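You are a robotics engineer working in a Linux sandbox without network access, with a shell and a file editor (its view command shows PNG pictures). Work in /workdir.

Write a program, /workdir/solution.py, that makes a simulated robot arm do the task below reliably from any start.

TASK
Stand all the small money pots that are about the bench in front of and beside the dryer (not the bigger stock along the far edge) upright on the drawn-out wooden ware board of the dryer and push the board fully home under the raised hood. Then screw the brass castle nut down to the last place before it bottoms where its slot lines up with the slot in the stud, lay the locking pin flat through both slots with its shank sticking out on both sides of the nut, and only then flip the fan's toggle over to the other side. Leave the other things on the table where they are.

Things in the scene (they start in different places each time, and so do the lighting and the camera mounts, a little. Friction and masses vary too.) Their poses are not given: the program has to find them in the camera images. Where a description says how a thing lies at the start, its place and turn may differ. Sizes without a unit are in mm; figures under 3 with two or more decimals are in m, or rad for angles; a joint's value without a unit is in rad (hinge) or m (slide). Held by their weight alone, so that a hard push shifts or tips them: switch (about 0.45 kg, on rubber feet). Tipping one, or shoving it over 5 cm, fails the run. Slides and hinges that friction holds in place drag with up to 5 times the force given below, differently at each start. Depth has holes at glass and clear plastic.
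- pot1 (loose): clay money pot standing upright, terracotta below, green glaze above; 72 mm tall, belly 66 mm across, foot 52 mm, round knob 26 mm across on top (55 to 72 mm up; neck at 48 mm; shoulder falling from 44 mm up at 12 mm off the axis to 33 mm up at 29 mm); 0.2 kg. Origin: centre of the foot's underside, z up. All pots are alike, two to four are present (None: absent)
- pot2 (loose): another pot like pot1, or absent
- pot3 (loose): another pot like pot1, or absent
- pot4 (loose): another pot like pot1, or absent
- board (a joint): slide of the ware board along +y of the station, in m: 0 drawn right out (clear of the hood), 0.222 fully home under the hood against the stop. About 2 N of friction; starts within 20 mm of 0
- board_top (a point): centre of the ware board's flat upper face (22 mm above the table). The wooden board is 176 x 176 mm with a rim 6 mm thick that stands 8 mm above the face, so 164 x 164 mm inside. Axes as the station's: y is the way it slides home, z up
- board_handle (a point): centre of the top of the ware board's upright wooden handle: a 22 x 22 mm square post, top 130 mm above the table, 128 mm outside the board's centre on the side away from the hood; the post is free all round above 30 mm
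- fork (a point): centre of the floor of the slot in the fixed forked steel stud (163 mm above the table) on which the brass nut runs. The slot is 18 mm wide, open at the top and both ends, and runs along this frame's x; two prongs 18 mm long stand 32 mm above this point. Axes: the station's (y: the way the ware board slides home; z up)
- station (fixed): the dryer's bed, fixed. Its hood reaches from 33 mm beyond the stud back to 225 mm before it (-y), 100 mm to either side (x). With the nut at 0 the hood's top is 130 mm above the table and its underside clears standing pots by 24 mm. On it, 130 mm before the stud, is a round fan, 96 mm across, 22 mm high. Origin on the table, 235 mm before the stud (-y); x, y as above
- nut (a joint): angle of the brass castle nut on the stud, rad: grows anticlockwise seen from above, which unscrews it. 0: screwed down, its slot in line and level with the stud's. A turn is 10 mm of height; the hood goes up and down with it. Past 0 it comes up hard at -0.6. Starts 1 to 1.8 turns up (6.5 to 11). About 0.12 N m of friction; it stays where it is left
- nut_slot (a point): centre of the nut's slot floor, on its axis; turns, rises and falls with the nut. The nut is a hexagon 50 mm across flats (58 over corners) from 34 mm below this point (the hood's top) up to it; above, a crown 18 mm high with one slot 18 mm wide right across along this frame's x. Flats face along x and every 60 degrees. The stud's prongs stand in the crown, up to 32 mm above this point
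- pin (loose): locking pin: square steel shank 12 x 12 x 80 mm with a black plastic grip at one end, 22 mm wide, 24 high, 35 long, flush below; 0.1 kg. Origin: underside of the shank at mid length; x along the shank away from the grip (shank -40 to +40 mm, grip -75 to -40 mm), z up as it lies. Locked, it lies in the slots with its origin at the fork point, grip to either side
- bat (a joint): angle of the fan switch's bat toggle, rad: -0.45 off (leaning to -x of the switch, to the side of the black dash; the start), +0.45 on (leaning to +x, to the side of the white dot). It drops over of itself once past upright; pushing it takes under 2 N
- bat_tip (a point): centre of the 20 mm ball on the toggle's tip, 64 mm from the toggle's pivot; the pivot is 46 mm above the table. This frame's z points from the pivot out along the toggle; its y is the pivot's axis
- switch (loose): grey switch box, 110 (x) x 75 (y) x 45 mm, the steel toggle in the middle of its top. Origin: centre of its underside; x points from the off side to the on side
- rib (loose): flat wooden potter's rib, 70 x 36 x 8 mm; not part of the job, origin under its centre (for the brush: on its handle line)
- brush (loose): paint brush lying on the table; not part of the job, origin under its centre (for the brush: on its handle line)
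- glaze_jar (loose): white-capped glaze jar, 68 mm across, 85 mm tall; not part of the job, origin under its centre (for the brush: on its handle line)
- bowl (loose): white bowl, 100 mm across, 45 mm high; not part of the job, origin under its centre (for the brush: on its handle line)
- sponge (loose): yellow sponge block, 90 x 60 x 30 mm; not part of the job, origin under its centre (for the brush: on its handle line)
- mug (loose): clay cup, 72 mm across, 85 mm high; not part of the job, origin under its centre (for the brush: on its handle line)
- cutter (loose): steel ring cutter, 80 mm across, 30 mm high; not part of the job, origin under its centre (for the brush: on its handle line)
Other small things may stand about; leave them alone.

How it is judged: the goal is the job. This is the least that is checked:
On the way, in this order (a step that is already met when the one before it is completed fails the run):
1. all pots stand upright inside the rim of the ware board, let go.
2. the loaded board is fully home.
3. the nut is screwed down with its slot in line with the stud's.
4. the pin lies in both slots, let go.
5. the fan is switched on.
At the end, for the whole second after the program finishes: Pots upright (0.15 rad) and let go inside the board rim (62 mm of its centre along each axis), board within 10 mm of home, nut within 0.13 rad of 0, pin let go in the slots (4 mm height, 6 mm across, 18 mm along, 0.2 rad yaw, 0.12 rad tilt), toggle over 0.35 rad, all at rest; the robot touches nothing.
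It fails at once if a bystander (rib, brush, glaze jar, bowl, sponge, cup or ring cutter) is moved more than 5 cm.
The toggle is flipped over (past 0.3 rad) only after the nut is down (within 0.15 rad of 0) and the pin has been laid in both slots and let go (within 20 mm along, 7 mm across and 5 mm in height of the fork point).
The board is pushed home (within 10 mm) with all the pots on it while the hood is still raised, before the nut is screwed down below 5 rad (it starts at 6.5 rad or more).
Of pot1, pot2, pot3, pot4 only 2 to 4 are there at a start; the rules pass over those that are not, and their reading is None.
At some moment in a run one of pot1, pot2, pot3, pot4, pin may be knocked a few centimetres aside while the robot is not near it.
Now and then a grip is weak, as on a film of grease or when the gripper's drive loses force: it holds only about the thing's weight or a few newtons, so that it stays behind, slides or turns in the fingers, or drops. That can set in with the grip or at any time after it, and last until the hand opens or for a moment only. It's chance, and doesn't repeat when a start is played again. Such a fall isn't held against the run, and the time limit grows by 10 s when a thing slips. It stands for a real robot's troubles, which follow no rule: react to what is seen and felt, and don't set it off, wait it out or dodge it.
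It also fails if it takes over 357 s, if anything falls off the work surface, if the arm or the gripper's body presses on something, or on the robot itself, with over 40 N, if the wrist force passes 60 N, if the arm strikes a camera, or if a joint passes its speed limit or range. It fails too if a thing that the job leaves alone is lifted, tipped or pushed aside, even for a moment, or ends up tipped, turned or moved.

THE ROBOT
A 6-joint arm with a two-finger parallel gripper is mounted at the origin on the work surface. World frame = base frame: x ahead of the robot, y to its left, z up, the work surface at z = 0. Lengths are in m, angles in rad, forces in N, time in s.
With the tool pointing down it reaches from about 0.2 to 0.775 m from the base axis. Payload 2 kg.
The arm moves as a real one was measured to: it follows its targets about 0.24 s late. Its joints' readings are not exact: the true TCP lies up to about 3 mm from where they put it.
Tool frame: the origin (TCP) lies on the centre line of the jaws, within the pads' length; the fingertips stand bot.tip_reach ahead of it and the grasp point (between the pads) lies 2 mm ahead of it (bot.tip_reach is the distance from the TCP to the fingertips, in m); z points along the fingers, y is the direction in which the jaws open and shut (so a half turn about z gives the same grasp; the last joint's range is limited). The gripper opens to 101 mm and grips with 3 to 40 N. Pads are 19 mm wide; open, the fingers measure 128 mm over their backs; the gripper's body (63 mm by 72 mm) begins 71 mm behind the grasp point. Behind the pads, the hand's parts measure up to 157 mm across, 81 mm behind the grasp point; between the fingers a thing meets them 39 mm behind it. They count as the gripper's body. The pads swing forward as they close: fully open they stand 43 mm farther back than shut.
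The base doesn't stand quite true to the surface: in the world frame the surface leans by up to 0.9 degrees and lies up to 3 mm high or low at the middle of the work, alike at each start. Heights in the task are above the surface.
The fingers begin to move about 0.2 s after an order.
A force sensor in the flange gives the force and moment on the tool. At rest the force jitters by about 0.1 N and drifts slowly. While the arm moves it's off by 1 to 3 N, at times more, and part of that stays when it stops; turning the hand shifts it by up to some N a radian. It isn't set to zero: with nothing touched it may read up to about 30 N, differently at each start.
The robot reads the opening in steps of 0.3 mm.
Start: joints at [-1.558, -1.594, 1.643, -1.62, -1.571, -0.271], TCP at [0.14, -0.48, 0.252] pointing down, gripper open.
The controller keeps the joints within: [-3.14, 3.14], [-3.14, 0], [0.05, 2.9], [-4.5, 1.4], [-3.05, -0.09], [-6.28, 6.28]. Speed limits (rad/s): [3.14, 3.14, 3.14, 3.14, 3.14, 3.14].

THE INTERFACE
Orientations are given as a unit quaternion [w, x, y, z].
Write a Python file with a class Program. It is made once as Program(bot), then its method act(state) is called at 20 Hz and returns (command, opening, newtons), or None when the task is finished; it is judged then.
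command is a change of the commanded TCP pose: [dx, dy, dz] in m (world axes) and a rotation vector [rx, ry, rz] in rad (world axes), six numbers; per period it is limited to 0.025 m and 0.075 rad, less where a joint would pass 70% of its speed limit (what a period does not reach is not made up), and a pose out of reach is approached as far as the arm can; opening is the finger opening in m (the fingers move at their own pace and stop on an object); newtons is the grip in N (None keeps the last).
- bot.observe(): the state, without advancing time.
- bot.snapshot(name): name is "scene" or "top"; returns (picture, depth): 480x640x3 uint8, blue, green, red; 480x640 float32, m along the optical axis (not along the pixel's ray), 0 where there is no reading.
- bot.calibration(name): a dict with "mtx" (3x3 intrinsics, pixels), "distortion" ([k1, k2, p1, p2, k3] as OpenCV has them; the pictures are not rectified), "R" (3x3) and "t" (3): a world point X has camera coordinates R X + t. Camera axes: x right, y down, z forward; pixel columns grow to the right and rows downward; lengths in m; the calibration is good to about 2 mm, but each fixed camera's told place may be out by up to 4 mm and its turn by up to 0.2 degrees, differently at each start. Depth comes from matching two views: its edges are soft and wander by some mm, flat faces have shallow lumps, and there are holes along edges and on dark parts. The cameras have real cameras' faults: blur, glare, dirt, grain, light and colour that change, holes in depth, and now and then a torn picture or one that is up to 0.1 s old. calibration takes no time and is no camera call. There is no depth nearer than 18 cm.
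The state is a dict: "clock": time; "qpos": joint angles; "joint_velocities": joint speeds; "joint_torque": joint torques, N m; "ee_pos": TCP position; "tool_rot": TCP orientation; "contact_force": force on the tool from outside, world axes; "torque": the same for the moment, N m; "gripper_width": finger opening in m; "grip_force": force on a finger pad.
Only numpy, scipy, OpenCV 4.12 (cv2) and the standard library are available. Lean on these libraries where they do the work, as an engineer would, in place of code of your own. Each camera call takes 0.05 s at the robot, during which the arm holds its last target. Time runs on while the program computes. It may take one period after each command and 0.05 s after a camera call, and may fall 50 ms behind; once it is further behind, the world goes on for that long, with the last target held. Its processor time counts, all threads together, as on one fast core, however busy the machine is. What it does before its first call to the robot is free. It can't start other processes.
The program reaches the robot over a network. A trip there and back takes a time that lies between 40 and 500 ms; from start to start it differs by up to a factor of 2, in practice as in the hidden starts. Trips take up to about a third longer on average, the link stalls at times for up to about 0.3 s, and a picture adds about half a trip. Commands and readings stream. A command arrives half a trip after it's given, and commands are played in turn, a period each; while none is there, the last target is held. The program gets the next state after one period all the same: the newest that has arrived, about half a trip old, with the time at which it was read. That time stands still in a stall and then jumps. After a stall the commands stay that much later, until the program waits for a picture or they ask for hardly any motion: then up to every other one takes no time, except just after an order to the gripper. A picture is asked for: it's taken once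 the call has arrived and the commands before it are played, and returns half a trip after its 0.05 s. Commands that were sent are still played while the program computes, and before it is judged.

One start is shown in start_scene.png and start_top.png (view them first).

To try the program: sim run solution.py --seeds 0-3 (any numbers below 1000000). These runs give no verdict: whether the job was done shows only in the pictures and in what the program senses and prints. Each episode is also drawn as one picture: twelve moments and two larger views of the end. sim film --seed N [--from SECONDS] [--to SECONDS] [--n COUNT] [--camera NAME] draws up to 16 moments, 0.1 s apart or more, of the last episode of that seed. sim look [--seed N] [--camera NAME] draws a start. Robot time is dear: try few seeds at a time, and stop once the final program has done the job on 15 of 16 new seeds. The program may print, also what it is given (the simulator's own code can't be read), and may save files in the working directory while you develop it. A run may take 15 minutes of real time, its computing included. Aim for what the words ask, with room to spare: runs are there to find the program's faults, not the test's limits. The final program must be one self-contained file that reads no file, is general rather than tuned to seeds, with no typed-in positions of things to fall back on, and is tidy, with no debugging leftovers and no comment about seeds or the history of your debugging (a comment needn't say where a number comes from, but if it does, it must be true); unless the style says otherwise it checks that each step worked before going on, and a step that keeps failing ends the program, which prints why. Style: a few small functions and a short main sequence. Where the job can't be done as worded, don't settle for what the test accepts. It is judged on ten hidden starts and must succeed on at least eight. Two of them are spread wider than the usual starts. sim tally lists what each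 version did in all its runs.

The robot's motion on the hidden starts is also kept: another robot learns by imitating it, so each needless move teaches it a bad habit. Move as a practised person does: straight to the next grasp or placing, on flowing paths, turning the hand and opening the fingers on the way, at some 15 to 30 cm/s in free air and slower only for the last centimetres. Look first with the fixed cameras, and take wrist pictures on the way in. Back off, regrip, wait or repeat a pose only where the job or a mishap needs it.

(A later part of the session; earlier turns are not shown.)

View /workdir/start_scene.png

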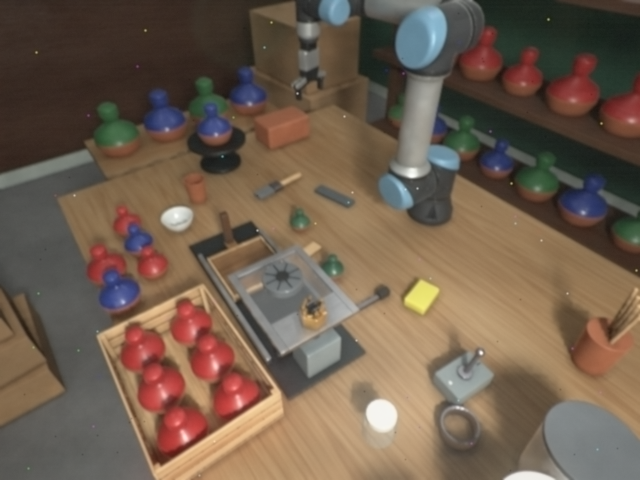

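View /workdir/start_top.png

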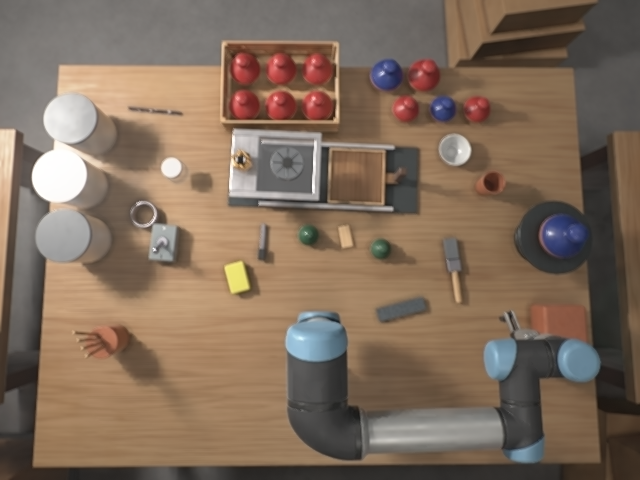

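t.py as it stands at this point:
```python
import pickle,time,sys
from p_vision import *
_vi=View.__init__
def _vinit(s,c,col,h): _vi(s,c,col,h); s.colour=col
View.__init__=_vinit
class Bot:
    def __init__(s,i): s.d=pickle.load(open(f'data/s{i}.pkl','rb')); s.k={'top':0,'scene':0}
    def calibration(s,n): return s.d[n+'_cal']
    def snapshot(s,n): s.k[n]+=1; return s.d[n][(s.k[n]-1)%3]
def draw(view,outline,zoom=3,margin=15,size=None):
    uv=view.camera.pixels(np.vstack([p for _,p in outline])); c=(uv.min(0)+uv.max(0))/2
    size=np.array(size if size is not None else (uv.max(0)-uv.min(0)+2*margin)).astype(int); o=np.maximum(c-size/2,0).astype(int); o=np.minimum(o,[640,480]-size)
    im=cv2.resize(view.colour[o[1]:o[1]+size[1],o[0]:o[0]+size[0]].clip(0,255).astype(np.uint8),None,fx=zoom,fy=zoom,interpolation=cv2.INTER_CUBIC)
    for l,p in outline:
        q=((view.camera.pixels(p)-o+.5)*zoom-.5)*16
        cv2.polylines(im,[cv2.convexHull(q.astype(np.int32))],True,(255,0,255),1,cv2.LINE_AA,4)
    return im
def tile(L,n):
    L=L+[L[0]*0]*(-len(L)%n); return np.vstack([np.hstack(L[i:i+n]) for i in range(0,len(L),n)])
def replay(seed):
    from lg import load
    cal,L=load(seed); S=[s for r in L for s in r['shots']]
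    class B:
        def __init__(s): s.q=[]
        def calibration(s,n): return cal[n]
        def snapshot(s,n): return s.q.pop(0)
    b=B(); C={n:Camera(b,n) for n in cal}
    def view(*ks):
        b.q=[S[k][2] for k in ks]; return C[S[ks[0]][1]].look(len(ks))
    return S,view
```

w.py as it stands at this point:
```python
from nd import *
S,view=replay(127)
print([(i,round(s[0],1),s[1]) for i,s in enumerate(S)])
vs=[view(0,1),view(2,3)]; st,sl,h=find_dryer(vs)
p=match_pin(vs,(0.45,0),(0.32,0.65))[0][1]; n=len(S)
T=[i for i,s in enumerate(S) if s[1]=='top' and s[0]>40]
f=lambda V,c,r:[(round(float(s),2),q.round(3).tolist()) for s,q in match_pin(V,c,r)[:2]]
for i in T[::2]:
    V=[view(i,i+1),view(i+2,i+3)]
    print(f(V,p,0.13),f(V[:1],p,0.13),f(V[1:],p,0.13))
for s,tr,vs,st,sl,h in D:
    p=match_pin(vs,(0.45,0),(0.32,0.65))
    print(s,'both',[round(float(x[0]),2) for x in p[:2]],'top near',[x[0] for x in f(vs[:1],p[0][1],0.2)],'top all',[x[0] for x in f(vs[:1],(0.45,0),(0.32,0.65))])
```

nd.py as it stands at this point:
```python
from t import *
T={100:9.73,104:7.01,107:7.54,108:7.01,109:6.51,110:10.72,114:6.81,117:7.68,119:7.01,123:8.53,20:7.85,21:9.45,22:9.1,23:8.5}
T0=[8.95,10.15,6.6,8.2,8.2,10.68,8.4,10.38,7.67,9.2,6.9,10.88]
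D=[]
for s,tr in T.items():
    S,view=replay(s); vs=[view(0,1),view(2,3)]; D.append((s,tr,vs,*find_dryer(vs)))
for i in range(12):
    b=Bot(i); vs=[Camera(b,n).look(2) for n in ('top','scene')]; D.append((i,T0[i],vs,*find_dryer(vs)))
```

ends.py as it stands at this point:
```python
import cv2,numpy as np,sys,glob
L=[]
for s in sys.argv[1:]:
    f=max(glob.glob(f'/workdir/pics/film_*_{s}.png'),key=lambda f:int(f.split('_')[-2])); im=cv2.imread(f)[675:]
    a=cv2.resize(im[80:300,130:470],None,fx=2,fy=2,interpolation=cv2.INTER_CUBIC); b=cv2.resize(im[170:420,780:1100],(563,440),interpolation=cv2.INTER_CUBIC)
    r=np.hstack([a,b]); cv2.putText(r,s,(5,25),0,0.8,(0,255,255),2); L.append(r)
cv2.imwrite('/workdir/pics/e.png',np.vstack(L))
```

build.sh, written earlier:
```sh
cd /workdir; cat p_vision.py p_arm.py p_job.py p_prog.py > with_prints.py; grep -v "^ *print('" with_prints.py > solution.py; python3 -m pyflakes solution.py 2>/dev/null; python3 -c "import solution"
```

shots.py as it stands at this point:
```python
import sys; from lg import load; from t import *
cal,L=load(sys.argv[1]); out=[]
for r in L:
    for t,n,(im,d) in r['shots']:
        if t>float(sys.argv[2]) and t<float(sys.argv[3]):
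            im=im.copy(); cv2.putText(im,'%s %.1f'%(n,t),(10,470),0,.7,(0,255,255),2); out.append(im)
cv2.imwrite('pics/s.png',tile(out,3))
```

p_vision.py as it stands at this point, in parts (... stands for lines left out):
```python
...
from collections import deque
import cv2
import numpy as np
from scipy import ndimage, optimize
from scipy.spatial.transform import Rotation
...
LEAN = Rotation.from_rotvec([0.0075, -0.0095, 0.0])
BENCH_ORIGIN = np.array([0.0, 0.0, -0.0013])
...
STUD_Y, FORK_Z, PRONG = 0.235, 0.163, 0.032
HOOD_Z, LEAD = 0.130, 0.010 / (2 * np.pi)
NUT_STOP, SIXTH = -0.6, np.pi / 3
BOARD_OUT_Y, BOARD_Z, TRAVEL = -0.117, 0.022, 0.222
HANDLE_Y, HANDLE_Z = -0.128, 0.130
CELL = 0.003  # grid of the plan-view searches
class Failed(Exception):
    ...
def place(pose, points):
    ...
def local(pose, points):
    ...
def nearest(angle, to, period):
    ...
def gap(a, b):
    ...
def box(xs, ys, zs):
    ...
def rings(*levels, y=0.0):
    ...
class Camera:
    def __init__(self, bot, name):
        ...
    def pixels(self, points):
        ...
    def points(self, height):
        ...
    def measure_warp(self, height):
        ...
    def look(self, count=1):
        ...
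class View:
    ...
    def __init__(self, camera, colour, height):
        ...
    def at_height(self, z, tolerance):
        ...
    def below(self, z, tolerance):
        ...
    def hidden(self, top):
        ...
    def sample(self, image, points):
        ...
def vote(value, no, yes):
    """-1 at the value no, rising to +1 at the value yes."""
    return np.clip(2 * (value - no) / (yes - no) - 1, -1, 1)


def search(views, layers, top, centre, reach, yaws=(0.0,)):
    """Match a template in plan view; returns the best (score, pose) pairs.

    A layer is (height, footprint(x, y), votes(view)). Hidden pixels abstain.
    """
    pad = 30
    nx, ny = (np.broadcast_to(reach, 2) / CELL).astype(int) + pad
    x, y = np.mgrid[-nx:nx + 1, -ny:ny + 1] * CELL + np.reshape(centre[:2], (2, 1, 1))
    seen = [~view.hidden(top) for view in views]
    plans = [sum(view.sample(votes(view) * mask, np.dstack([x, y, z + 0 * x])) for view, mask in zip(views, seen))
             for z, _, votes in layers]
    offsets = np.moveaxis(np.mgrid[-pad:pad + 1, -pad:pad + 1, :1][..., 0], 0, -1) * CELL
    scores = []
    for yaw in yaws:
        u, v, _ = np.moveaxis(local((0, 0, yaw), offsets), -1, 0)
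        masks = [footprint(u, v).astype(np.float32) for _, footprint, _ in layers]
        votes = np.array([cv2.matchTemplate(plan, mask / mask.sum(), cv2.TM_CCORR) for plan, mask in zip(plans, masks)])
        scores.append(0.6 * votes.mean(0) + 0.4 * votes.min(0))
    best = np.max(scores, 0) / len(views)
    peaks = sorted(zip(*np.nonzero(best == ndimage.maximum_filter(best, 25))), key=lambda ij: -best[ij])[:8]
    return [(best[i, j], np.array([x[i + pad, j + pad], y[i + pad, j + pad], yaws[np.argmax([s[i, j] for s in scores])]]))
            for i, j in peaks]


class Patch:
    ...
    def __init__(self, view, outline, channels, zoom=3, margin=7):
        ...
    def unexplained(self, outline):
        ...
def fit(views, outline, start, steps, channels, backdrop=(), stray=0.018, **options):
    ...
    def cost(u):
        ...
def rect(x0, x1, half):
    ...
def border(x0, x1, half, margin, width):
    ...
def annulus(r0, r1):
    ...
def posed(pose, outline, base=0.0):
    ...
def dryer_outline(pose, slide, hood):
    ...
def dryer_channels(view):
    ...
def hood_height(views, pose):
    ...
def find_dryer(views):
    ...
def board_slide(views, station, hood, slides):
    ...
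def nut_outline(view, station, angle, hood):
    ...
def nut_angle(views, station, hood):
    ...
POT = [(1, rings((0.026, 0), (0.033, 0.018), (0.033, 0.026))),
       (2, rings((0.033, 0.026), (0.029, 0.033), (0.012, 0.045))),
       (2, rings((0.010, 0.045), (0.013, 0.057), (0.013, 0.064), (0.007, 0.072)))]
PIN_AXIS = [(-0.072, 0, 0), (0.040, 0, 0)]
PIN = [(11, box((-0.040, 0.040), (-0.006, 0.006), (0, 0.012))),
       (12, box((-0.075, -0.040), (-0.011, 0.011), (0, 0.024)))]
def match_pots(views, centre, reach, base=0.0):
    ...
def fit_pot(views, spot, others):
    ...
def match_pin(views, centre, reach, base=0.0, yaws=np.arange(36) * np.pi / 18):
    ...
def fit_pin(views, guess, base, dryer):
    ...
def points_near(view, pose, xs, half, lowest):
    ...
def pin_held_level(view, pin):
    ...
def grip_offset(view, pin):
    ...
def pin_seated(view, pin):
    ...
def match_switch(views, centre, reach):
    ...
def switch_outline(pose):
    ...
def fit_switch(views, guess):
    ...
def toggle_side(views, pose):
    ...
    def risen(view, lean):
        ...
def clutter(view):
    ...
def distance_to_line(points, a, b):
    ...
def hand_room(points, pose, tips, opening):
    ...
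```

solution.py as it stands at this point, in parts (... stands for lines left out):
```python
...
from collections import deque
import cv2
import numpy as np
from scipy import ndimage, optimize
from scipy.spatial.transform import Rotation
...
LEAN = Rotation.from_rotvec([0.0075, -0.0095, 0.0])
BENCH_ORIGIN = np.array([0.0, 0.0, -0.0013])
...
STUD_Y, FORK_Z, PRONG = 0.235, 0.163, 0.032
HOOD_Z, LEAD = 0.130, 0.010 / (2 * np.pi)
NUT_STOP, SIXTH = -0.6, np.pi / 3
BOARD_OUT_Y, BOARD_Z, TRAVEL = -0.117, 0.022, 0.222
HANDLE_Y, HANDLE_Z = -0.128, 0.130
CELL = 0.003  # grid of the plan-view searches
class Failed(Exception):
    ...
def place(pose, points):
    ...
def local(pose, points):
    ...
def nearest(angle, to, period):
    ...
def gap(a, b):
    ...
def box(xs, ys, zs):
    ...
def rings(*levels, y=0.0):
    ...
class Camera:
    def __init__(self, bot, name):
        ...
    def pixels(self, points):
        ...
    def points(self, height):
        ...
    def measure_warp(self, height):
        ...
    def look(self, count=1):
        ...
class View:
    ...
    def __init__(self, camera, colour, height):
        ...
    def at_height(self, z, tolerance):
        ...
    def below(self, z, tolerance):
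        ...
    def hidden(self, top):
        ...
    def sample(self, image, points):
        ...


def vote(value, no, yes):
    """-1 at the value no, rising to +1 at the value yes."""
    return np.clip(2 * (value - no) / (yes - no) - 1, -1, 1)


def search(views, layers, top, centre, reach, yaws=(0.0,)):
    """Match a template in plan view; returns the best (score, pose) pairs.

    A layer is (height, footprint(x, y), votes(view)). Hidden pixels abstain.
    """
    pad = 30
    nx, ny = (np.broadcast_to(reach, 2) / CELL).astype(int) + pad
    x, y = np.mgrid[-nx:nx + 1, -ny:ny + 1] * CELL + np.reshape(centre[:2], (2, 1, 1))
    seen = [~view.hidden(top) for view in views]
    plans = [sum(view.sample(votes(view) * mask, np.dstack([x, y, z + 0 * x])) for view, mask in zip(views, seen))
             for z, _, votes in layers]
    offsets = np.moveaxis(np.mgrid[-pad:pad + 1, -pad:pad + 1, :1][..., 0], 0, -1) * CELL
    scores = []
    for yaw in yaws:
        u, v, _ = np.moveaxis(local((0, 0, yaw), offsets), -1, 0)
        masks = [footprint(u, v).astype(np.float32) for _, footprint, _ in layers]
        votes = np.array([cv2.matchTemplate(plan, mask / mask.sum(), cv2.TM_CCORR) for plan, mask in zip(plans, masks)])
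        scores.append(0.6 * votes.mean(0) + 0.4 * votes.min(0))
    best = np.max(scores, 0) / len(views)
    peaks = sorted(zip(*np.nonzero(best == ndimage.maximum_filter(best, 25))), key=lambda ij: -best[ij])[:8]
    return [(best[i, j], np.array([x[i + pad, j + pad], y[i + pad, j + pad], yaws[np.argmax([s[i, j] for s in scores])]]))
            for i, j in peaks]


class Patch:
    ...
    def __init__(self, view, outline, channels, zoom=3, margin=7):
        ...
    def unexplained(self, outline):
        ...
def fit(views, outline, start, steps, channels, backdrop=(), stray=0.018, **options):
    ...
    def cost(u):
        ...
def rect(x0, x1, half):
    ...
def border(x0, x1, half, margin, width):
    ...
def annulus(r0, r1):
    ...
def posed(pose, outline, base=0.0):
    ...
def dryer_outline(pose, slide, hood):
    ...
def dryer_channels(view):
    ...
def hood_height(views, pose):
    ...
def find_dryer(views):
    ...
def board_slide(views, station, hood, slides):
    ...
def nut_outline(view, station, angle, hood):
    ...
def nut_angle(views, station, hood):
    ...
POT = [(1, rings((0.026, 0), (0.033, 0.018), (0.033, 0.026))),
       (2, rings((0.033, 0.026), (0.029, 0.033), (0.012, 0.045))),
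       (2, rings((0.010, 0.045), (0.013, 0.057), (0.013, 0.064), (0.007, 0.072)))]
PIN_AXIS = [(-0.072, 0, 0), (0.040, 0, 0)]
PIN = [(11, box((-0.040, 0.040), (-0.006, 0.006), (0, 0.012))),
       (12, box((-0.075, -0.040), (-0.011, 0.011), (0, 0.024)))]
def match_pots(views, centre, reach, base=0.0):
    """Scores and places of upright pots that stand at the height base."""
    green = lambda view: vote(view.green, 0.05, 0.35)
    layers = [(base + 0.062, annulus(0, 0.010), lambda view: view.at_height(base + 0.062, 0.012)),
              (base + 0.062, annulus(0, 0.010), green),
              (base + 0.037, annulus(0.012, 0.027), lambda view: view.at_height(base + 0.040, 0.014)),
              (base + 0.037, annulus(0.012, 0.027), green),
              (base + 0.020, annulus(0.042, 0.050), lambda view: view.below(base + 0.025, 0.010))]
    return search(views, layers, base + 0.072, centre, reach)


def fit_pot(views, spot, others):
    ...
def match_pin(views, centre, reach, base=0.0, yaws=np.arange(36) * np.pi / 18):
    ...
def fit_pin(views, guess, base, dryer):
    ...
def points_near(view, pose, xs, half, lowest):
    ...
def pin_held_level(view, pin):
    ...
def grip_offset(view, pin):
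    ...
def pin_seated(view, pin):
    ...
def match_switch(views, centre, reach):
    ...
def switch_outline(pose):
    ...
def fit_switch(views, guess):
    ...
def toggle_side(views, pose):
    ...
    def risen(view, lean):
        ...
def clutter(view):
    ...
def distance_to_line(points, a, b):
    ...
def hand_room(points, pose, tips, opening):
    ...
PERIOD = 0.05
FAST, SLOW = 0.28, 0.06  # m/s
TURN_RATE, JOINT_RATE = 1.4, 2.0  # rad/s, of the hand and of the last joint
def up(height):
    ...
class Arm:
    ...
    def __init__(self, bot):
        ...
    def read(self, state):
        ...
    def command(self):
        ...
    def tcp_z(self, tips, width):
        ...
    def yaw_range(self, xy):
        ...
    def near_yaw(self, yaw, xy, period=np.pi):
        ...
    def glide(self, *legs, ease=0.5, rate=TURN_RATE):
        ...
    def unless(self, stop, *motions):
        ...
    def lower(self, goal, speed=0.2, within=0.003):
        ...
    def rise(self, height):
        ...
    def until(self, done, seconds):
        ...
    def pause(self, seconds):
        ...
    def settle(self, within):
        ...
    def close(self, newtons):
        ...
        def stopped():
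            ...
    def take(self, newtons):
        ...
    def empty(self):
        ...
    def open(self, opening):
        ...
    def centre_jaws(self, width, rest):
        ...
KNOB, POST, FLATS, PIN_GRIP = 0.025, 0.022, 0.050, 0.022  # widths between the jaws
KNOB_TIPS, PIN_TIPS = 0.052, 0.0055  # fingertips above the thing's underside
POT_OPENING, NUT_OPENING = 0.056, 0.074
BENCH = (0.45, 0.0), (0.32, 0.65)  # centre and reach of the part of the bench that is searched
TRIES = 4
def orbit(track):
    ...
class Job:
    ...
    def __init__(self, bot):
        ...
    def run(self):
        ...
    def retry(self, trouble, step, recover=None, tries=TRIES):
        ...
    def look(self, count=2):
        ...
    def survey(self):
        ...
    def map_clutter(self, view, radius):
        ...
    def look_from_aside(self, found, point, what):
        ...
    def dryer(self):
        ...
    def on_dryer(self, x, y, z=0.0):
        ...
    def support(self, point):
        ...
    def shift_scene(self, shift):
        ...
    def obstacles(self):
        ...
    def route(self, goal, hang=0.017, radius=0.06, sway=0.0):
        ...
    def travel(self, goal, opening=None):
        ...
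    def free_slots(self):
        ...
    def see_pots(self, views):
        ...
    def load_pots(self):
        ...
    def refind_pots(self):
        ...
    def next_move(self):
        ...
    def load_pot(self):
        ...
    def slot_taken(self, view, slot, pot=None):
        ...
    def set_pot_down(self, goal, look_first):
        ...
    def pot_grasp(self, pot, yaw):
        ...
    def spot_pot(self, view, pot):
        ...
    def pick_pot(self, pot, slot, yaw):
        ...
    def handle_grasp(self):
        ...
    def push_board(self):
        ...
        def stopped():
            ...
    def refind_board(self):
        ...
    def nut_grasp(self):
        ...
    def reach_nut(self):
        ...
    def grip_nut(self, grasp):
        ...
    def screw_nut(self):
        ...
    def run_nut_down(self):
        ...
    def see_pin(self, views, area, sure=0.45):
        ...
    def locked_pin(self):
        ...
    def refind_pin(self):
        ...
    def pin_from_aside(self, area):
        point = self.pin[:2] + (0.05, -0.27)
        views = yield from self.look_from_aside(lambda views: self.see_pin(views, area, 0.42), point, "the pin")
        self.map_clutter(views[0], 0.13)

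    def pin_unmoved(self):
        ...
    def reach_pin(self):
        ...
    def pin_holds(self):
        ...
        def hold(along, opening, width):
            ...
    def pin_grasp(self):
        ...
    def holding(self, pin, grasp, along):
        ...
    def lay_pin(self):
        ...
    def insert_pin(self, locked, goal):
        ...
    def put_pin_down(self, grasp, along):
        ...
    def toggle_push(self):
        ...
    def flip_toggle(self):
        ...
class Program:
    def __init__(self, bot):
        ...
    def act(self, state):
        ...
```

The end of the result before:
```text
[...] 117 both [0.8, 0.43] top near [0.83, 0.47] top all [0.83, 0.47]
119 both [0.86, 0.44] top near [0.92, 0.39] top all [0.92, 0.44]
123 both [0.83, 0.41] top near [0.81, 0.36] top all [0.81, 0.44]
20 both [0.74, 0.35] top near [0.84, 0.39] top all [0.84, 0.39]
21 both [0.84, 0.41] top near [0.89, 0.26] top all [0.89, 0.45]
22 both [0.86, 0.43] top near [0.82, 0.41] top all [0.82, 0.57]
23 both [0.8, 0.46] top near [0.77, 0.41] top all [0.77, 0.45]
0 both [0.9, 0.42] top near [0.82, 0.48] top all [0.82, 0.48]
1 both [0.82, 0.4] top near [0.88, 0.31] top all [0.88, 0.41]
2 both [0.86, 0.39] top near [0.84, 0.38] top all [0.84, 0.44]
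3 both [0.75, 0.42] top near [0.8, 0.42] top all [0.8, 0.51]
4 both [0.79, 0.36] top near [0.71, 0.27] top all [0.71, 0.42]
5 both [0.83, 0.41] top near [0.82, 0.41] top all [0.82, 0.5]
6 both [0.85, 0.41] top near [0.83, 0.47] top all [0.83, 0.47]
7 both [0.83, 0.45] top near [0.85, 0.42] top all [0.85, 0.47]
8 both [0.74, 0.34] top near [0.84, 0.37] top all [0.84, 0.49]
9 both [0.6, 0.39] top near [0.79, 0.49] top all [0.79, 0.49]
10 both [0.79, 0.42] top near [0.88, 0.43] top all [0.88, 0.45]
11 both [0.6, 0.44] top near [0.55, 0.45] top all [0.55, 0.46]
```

```bash
cd /workdir && cat > w.py <<'E'
from t import *
import p_vision as PV
def layers_of(V,p):
    got={}
    def fake(views,layers,top,centre,reach,yaws=(0,)): got['l']=layers; return [(0,0)]
    o=PV.search; PV.search=fake; PV.match_pin(V,p,0.1); PV.search=o
    u,v=np.mgrid[-.09:.09:.002,-.09:.09:.002]
    for view in V:
        row=[]
        for z,fp,votes in got['l']:
            m=fp(u,v); P=place(p,np.c_[u[m],v[m],z+0*u[m]])[None]; seen=~view.hidden(0.04)
            row.append('%5.2f/%3.0f%%'%(view.sample(votes(view)*seen,P).mean(),100*view.sample(seen,P).mean()))
        print('  ',view.camera.name[:3],' '.join(row))
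print('       dark      griph      shankh     below      gripgrey   shankgrey  side+      side-      border')
S,view=replay(127); vs=[view(0,1),view(2,3)]; st,sl,h=find_dryer(vs); D=dryer_outline(st,sl,h); L=[]
cases=[(vs,fit_pin(vs,(0.414,0.153,5.934),0,D))]
V=[view(12,13),view(14,15)]; cases+=[(V,fit_pin(V,(0.456,0.225,0.175),0,D)),(V,np.array([0.432,0.165,4.887,0]))]
for i in (11,9):
    b=Bot(i); vs=[Camera(b,n).look(2) for n in ('top','scene')]; st,sl,h=find_dryer(vs)
    cases.append((vs,fit_pin(vs,match_pin(vs,(0.45,0.2),0.2)[0][1],0,dryer_outline(st,sl,h))))
for V,p in cases:
    print(p.round(3)); layers_of(V,p)
cv2.imwrite('pics/s.png',tile([draw(V[k],posed(p,PIN),3,size=(80,80)) for k in (0,1) for V,p in cases],5))
E
python3 w.py
```

View /workdir/pics/s.png

```text
       dark      griph      shankh     below      gripgrey   shankgrey  side+      side-      border
[0.418 0.152 5.977 0.   ]
   top  0.93/100%  0.65/100%  0.68/100%  0.89/100%  1.00/100%  1.00/100%  0.48/100%  0.64/100%  0.94/100%
   sce  0.99/100%  0.83/100%  0.44/ 58%  0.32/ 55%  0.88/100%  0.58/ 58%  0.15/ 28% -0.17/ 53%  0.53/ 63%
[0.462 0.229 0.29  0.   ]
   top  0.81/100%  0.86/100%  0.42/100%  0.76/ 99%  1.00/100%  1.00/100%  0.93/100%  0.09/100%  0.52/100%
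   sce  0.99/100%  0.86/100% -0.01/  5%  0.47/ 64%  0.97/100%  0.05/  5%  0.76/ 81%  0.00/  0%  0.50/ 67%
[0.432 0.165 4.887 0.   ]
   top  0.41/100%  0.33/100%  0.25/100%  0.86/100%  0.64/100% -0.16/100%  0.95/100%  1.00/100%  0.71/100%
   sce  0.95/100%  0.22/100%  0.50/ 91%  0.40/ 56%  0.89/100%  0.61/ 91%  0.00/  0%  0.94/100%  0.41/ 58%
[ 0.436  0.162 -0.062  0.   ]
   top  0.65/100%  0.26/100%  0.75/100%  0.99/100%  1.00/100%  1.00/100%  0.07/100%  0.52/100%  0.73/100%
   sce  1.00/100%  0.95/100%  0.77/ 87%  0.60/ 69%  0.76/100%  0.87/ 87%  0.77/ 80%  0.59/ 78%  0.76/ 77%
[0.436 0.194 0.377 0.   ]
   top  0.96/100%  0.76/100%  0.79/100%  0.97/100%  0.41/100%  0.98/100%  1.00/100%  1.00/100%  1.00/100%
   sce  0.99/100%  0.91/100%  0.26/ 32%  0.44/ 54%  0.51/100%  0.31/ 32%  0.27/ 28%  0.05/  8%  0.54/ 57%
```

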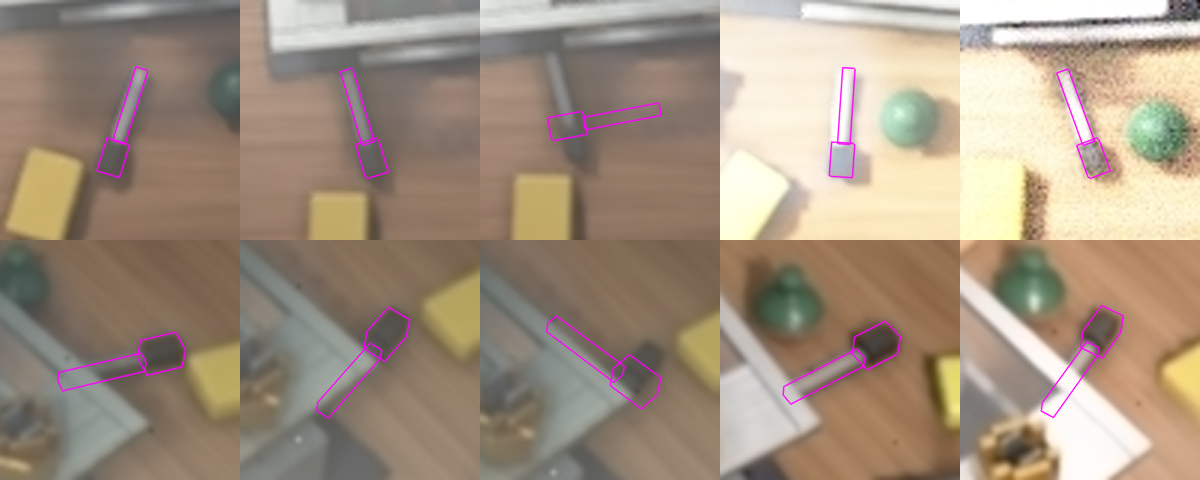

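```bash
cd /workdir && python3 - <<'E'
s=open('p_vision.py').read()
old=s[s.index("    seen = [~view.hidden(top) for view in views]"):s.index("    offsets = np.moveaxis(np.mgrid[-pad")]
new='''    seen = [~view.hidden(top) for view in views]
    plans = []
    for z, _, votes in layers:
        cells = np.dstack([x, y, z + 0 * x])
        voters = sum(view.sample(mask, cells) for view, mask in zip(views, seen))
        plans.append(sum(view.sample(votes(view) * mask, cells) for view, mask in zip(views, seen)) / np.maximum(voters, 1))
'''
s=s.replace(old,new).replace("best = np.max(scores, 0) / len(views)","best = np.max(scores, 0)")
s=s.replace("Hidden pixels abstain.","Each place is judged by the views that see it.")
open('p_vision.py','w').write(s)
E
cat > w.py <<'E'
from nd import *
f=lambda M,n=2:[round(float(s),2) for s,q in M[:n]]
S,view=replay(127)
vs=[view(0,1),view(2,3)]; D.append((127,0,vs,*find_dryer(vs)))
V=[view(12,13),view(14,15)]; print([(round(float(s),2),q.round(3).tolist()) for s,q in match_pin(V,(0.414,0.153),0.13)[:3]])
for s,tr,vs,st,sl,h in D:
    t0=time.time(); p=match_pin(vs,(0.45,0),(0.32,0.65)); t0=time.time()-t0
    print(s,'pin',f(p),'near',f(match_pin(vs,p[0][1],0.2)),'pots',f(match_pots(vs,(0.45,0),(0.32,0.65)),6),'hood',f(match_pots(vs,place(st,(0,.13,0)),.14,h),1),'sw',f(match_switch(vs,(0.45,0),(0.32,0.65))),round(t0,2))
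for s in (100,104,107,108,109,110,114,117,119,123,122,127):
    S,view=replay(s); vs=[view(0,1),view(2,3)]; st,sl,h=find_dryer(vs)
    i=[i for i,x in enumerate(S) if x[1]=='top' and S[i+1][1]=='scene' and S[i-1][1]=='scene' and i>3][0]; V=[view(i),view(i+1)]
    print(s,'board',f(match_pots(V,place(st,(0,BOARD_OUT_Y,0)),.13,BOARD_Z),6),'bench',[(round(float(a),2),(local(st,(*q[:2],0))[:2]*1000).round().tolist()) for a,q in match_pots(V,(0.45,0),(0.32,0.65)) if a>0.08],'hood',f(match_pots(V,place(st,(0,.13,0)),.14,h),1))
E
python3 w.py
```

```text
[(0.58, [0.453, 0.225, 0.175]), (0.33, [0.384, 0.204, 3.491]), (0.25, [0.492, 0.042, 2.967])]
100 pin [0.86, 0.43] near [0.86, 0.38] pots [0.8, 0.76, 0.75, 0.74, 0.06, 0.05] hood [-0.27] sw [0.8, 0.21] 1.68
104 pin [0.9, 0.45] near [0.9, 0.36] pots [0.72, 0.71, 0.71, 0.7, 0.02, 0.0] hood [-0.38] sw [0.83, 0.22] 1.64
107 pin [0.8, 0.44] near [0.8, 0.36] pots [0.74, 0.72, 0.03, -0.03, -0.07, -0.09] hood [-0.45] sw [0.81, 0.21] 1.72
108 pin [0.82, 0.47] near [0.82, 0.3] pots [0.77, 0.73, 0.73, 0.07, 0.03, -0.0] hood [-0.33] sw [0.85, 0.21] 1.59
109 pin [0.87, 0.44] near [0.87, 0.35] pots [0.75, 0.72, 0.7, 0.02, -0.01, -0.09] hood [-0.51] sw [0.81, 0.21] 1.51
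110 pin [0.87, 0.45] near [0.87, 0.34] pots [0.74, 0.71, 0.64, 0.58, 0.03, -0.01] hood [-0.37] sw [0.85, 0.2] 1.64
114 pin [0.84, 0.47] near [0.84, 0.36] pots [0.73, 0.73, 0.71, 0.69, 0.03, -0.02] hood [-0.33] sw [0.84, 0.21] 1.68
117 pin [0.8, 0.43] near [0.8, 0.39] pots [0.77, 0.73, 0.73, 0.63, 0.02, -0.03] hood [-0.43] sw [0.82, 0.22] 1.71
119 pin [0.86, 0.48] near [0.86, 0.37] pots [0.77, 0.75, 0.73, 0.02, -0.01, -0.02] hood [-0.35] sw [0.85, 0.2] 1.61
123 pin [0.83, 0.41] near [0.83, 0.39] pots [0.74, 0.7, 0.61, 0.57, 0.03, -0.0] hood [-0.5] sw [0.85, 0.22] 1.58
20 pin [0.84, 0.44] near [0.84, 0.34] pots [0.75, 0.74, 0.71, 0.03, -0.01, -0.03] hood [-0.51] sw [0.8, 0.18] 1.65
21 pin [0.84, 0.42] near [0.84, 0.37] pots [0.72, 0.72, 0.59, 0.02, -0.01, -0.05] hood [-0.49] sw [0.83, 0.2] 1.62
22 pin [0.86, 0.43] near [0.86, 0.36] pots [0.72, 0.71, 0.7, 0.62, 0.03, 0.0] hood [-0.41] sw [0.86, 0.24] 1.61
23 pin [0.8, 0.46] near [0.8, 0.38] pots [0.76, 0.74, 0.7, 0.68, 0.18, 0.11] hood [-0.24] sw [0.86, 0.21] 1.52
0 pin [0.9, 0.42] near [0.9, 0.37] pots [0.65, 0.25, 0.04, 0.01, -0.03, -0.1] hood [-0.31] sw [0.84, 0.22] 1.59
1 pin [0.83, 0.43] near [0.83, 0.36] pots [0.76, 0.75, 0.71, 0.68, 0.12, 0.03] hood [-0.17] sw [0.79, 0.19] 1.64
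2 pin [0.86, 0.42] near [0.86, 0.34] pots [0.79, 0.75, 0.7, 0.68, 0.15, 0.02] hood [-0.32] sw [0.85, 0.22] 1.57
3 pin [0.78, 0.42] near [0.78, 0.39] pots [0.78, 0.78, 0.7, 0.66, 0.03, -0.0] hood [-0.35] sw [0.86, 0.19] 1.62
4 pin [0.79, 0.48] near [0.79, 0.2] pots [0.78, 0.76, 0.73, 0.02, -0.0, -0.07] hood [-0.33] sw [0.85, 0.2] 1.63
5 pin [0.83, 0.48] near [0.83, 0.37] pots [0.74, 0.74, 0.66, 0.03, -0.04, -0.06] hood [-0.42] sw [0.86, 0.24] 1.63
6 pin [0.85, 0.51] near [0.85, 0.38] pots [0.68, 0.66, 0.61, 0.03, -0.03, -0.04] hood [-0.42] sw [0.87, 0.2] 1.73
7 pin [0.84, 0.45] near [0.84, 0.39] pots [0.75, 0.7, 0.69, 0.63, 0.03, -0.02] hood [-0.46] sw [0.85, 0.21] 1.65
8 pin [0.8, 0.44] near [0.8, 0.3] pots [0.79, 0.76, 0.7, 0.68, 0.06, 0.03] hood [-0.38] sw [0.85, 0.21] 1.53
9 pin [0.8, 0.43] near [0.8, 0.43] pots [0.75, 0.71, 0.56, 0.03, -0.02, -0.07] hood [-0.41] sw [0.85, 0.18] 1.62
10 pin [0.79, 0.43] near [0.79, 0.4] pots [0.77, 0.76, 0.74, 0.66, 0.03, -0.01] hood [-0.4] sw [0.83, 0.21] 1.62
11 pin [0.63, 0.45] near [0.63, 0.42] pots [0.7, 0.69, 0.64, 0.02, -0.01, -0.07] hood [-0.54] sw [0.83, 0.21] 1.72
127 pin [0.59, 0.5] near [0.59, 0.42] pots [0.75, 0.58, 0.04, 0.01, -0.01, -0.11] hood [-0.35] sw [0.82, 0.18] 1.63
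100 board [0.7, 0.67, 0.67, 0.66, -0.21, -0.21] bench [(0.22, [-58.0, -62.0]), (0.21, [32.0, -53.0]), (0.17, [-55.0, -155.0]), (0.11, [41.0, -158.0]), (0.09, [25.0, 268.0])] hood [-0.26]
104 board [0.69, 0.66, 0.65, 0.64, -0.31, -0.33] bench [(0.32, [-54.0, -58.0]), (0.24, [31.0, -60.0]), (0.15, [-50.0, -148.0])] hood [-0.37]
107 board [0.64, 0.6, -0.2, -0.34, -0.51, -0.65] bench [(0.26, [-42.0, -58.0]), (0.21, [-43.0, -151.0])] hood [-0.41]
108 board [0.69, 0.67, 0.56, -0.25, -0.28, -0.53] bench [(0.27, [40.0, -135.0]), (0.27, [-49.0, -153.0]), (0.27, [-34.0, -50.0]), (0.08, [-192.0, -628.0])] hood [-0.24]
109 board [0.71, 0.65, 0.64, -0.34, -0.41, -0.54] bench [(0.33, [-47.0, -54.0]), (0.17, [48.0, -135.0]), (0.08, [-38.0, -150.0])] hood [-0.33]
110 board [0.67, 0.65, 0.65, 0.64, -0.27, -0.43] bench [(0.38, [-45.0, -62.0]), (0.21, [42.0, -56.0]), (0.12, [-54.0, -152.0]), (0.11, [33.0, -143.0])] hood [-0.36]
114 board [0.66, 0.64, 0.63, 0.62, -0.18, -0.38] bench [(0.3, [-44.0, -44.0]), (0.24, [40.0, -53.0]), (0.12, [55.0, -141.0]), (0.1, [-58.0, -172.0])] hood [-0.41]
117 board [0.71, 0.68, 0.66, 0.64, -0.23, -0.36] bench [(0.36, [-59.0, -57.0]), (0.21, [-57.0, -147.0]), (0.14, [33.0, -51.0]), (0.09, [49.0, -146.0])] hood [-0.37]
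119 board [0.67, 0.65, 0.64, -0.34, -0.45, -0.51] bench [(0.38, [-48.0, -55.0]), (0.24, [38.0, -136.0]), (0.22, [-45.0, -145.0])] hood [-0.29]
123 board [0.66, 0.66, 0.51, 0.51, -0.24, -0.31] bench [(0.13, [-26.0, -66.0]), (0.1, [-48.0, -149.0]), (0.1, [54.0, -146.0]), (0.1, [55.0, -65.0])] hood [-0.38]
122 board [0.71, 0.69, 0.64, -0.31, -0.36, -0.52] bench [(0.25, [-63.0, -56.0]), (0.22, [43.0, -131.0]), (0.1, [-59.0, -173.0]), (0.08, [-126.0, -463.0])] hood [-0.28]
127 board [0.73, 0.65, -0.2, -0.39, -0.5, -0.67] bench [(0.25, [-39.0, -150.0]), (0.21, [-55.0, -46.0])] hood [-0.29]
```

```bash
cd /workdir && cat > w.py <<'E'
from nd import *
L=[]
for s,tr,vs,st,sl,h in D:
    for a,q in match_pots(vs,(0.45,0),(0.32,0.65)):
        if 0.07<a<0.5:
            print(s,round(float(a),2),q.round(3),[round(float(match_pots([v],q,0.012)[0][0]),2) for v in vs])
            L+=[draw(v,[(l,p+np.r_[q[:2],0]) for l,p in POT],3,size=(70,70)) for v in vs]
cv2.imwrite('pics/s.png',tile(L,6))
E
python3 w.py
```

View /workdir/pics/s.png

```text
23 0.18 [ 0.438 -0.645  0.   ] [0.05, 0.18]
23 0.11 [0.663 0.246 0.   ] [0.03, 0.1]
23 0.08 [0.663 0.051 0.   ] [0.0, 0.08]
0 0.25 [0.405 0.108 0.   ] [0.1, 0.33]
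1 0.12 [0.645 0.15  0.   ] [0.0, 0.12]
2 0.15 [0.63  0.213 0.   ] [0.03, 0.14]
```

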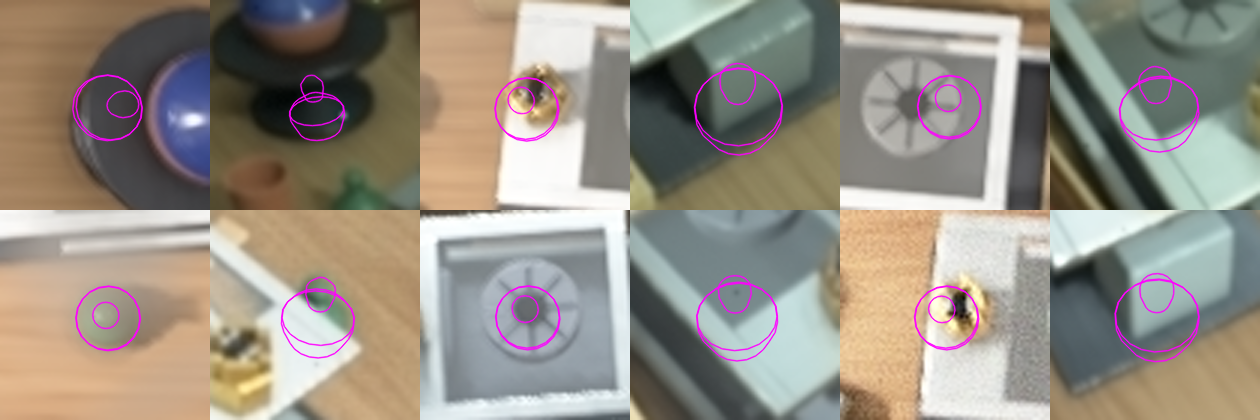

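```bash
cd /workdir && python3 - <<'E'
s=open('p_vision.py').read()
def rep(a,b):
    global s
    assert a in s,a
    s=s.replace(a,b)
rep("centre, reach, yaws=(0.0,)):","centre, reach, yaws=(0.0,), quorum=1):")
rep("Each place is judged by the views that see it.","Each place is judged by the views that see it,\n    and scores less if these are fewer than the quorum.")
rep("np.maximum(voters, 1))","np.maximum(voters, quorum))")
rep("return search(views, layers, base + 0.072, centre, reach)","return search(views, layers, base + 0.072, centre, reach, quorum=len(views))")
open('p_vision.py','w').write(s)
s=open('p_job.py').read()
rep("sure=0.45","sure=0.47"); rep("self.see_pin(views, area, 0.42)","self.see_pin(views, area)")
open('p_job.py','w').write(s)
E
bash build.sh; md5sum solution.py; sim run solution.py --seeds 130-133 | grep -v drawn; sim tally | tail -1; python3 ends.py 130 131 132 133
```

View /workdir/pics/e.png

```text
6b9a5d82c1cd8eb61f412be31e2389ce  solution.py
seed 130: ran (74.6 s, 2.29 s of it while the program computed)
  peaks (forces smoothed over 0.04 s; joint_speed as a share of its limit): {'wrist_N': 23.92, 'joint_speed': 0.44}
  printed:
    Done.
seed 131: ran (65.86 s, 2.23 s of it while the program computed)
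  peaks (forces smoothed over 0.04 s; joint_speed as a share of its limit): {'wrist_N': 24.79, 'joint_speed': 0.44}
  printed:
    Done.
seed 132: ran (63.48 s, 2.58 s of it while the program computed)
  peaks (forces smoothed over 0.04 s; joint_speed as a share of its limit): {'wrist_N': 21.44, 'joint_speed': 0.44}
  printed:
    Done.
seed 133: ran (71.14 s, 2.7 s of it while the program computed)
  peaks (forces smoothed over 0.04 s; joint_speed as a share of its limit): {'wrist_N': 21.34, 'joint_speed': 0.44}
  printed:
    21.4 s: a pot did not get to the board
    Done.
4 run
version 32, solution.py as it stands: 4 runs, on seeds 130-133; peak wrist force 25 N, highest fall 7 mm, largest shift of a thing to be left alone 3 mm
```

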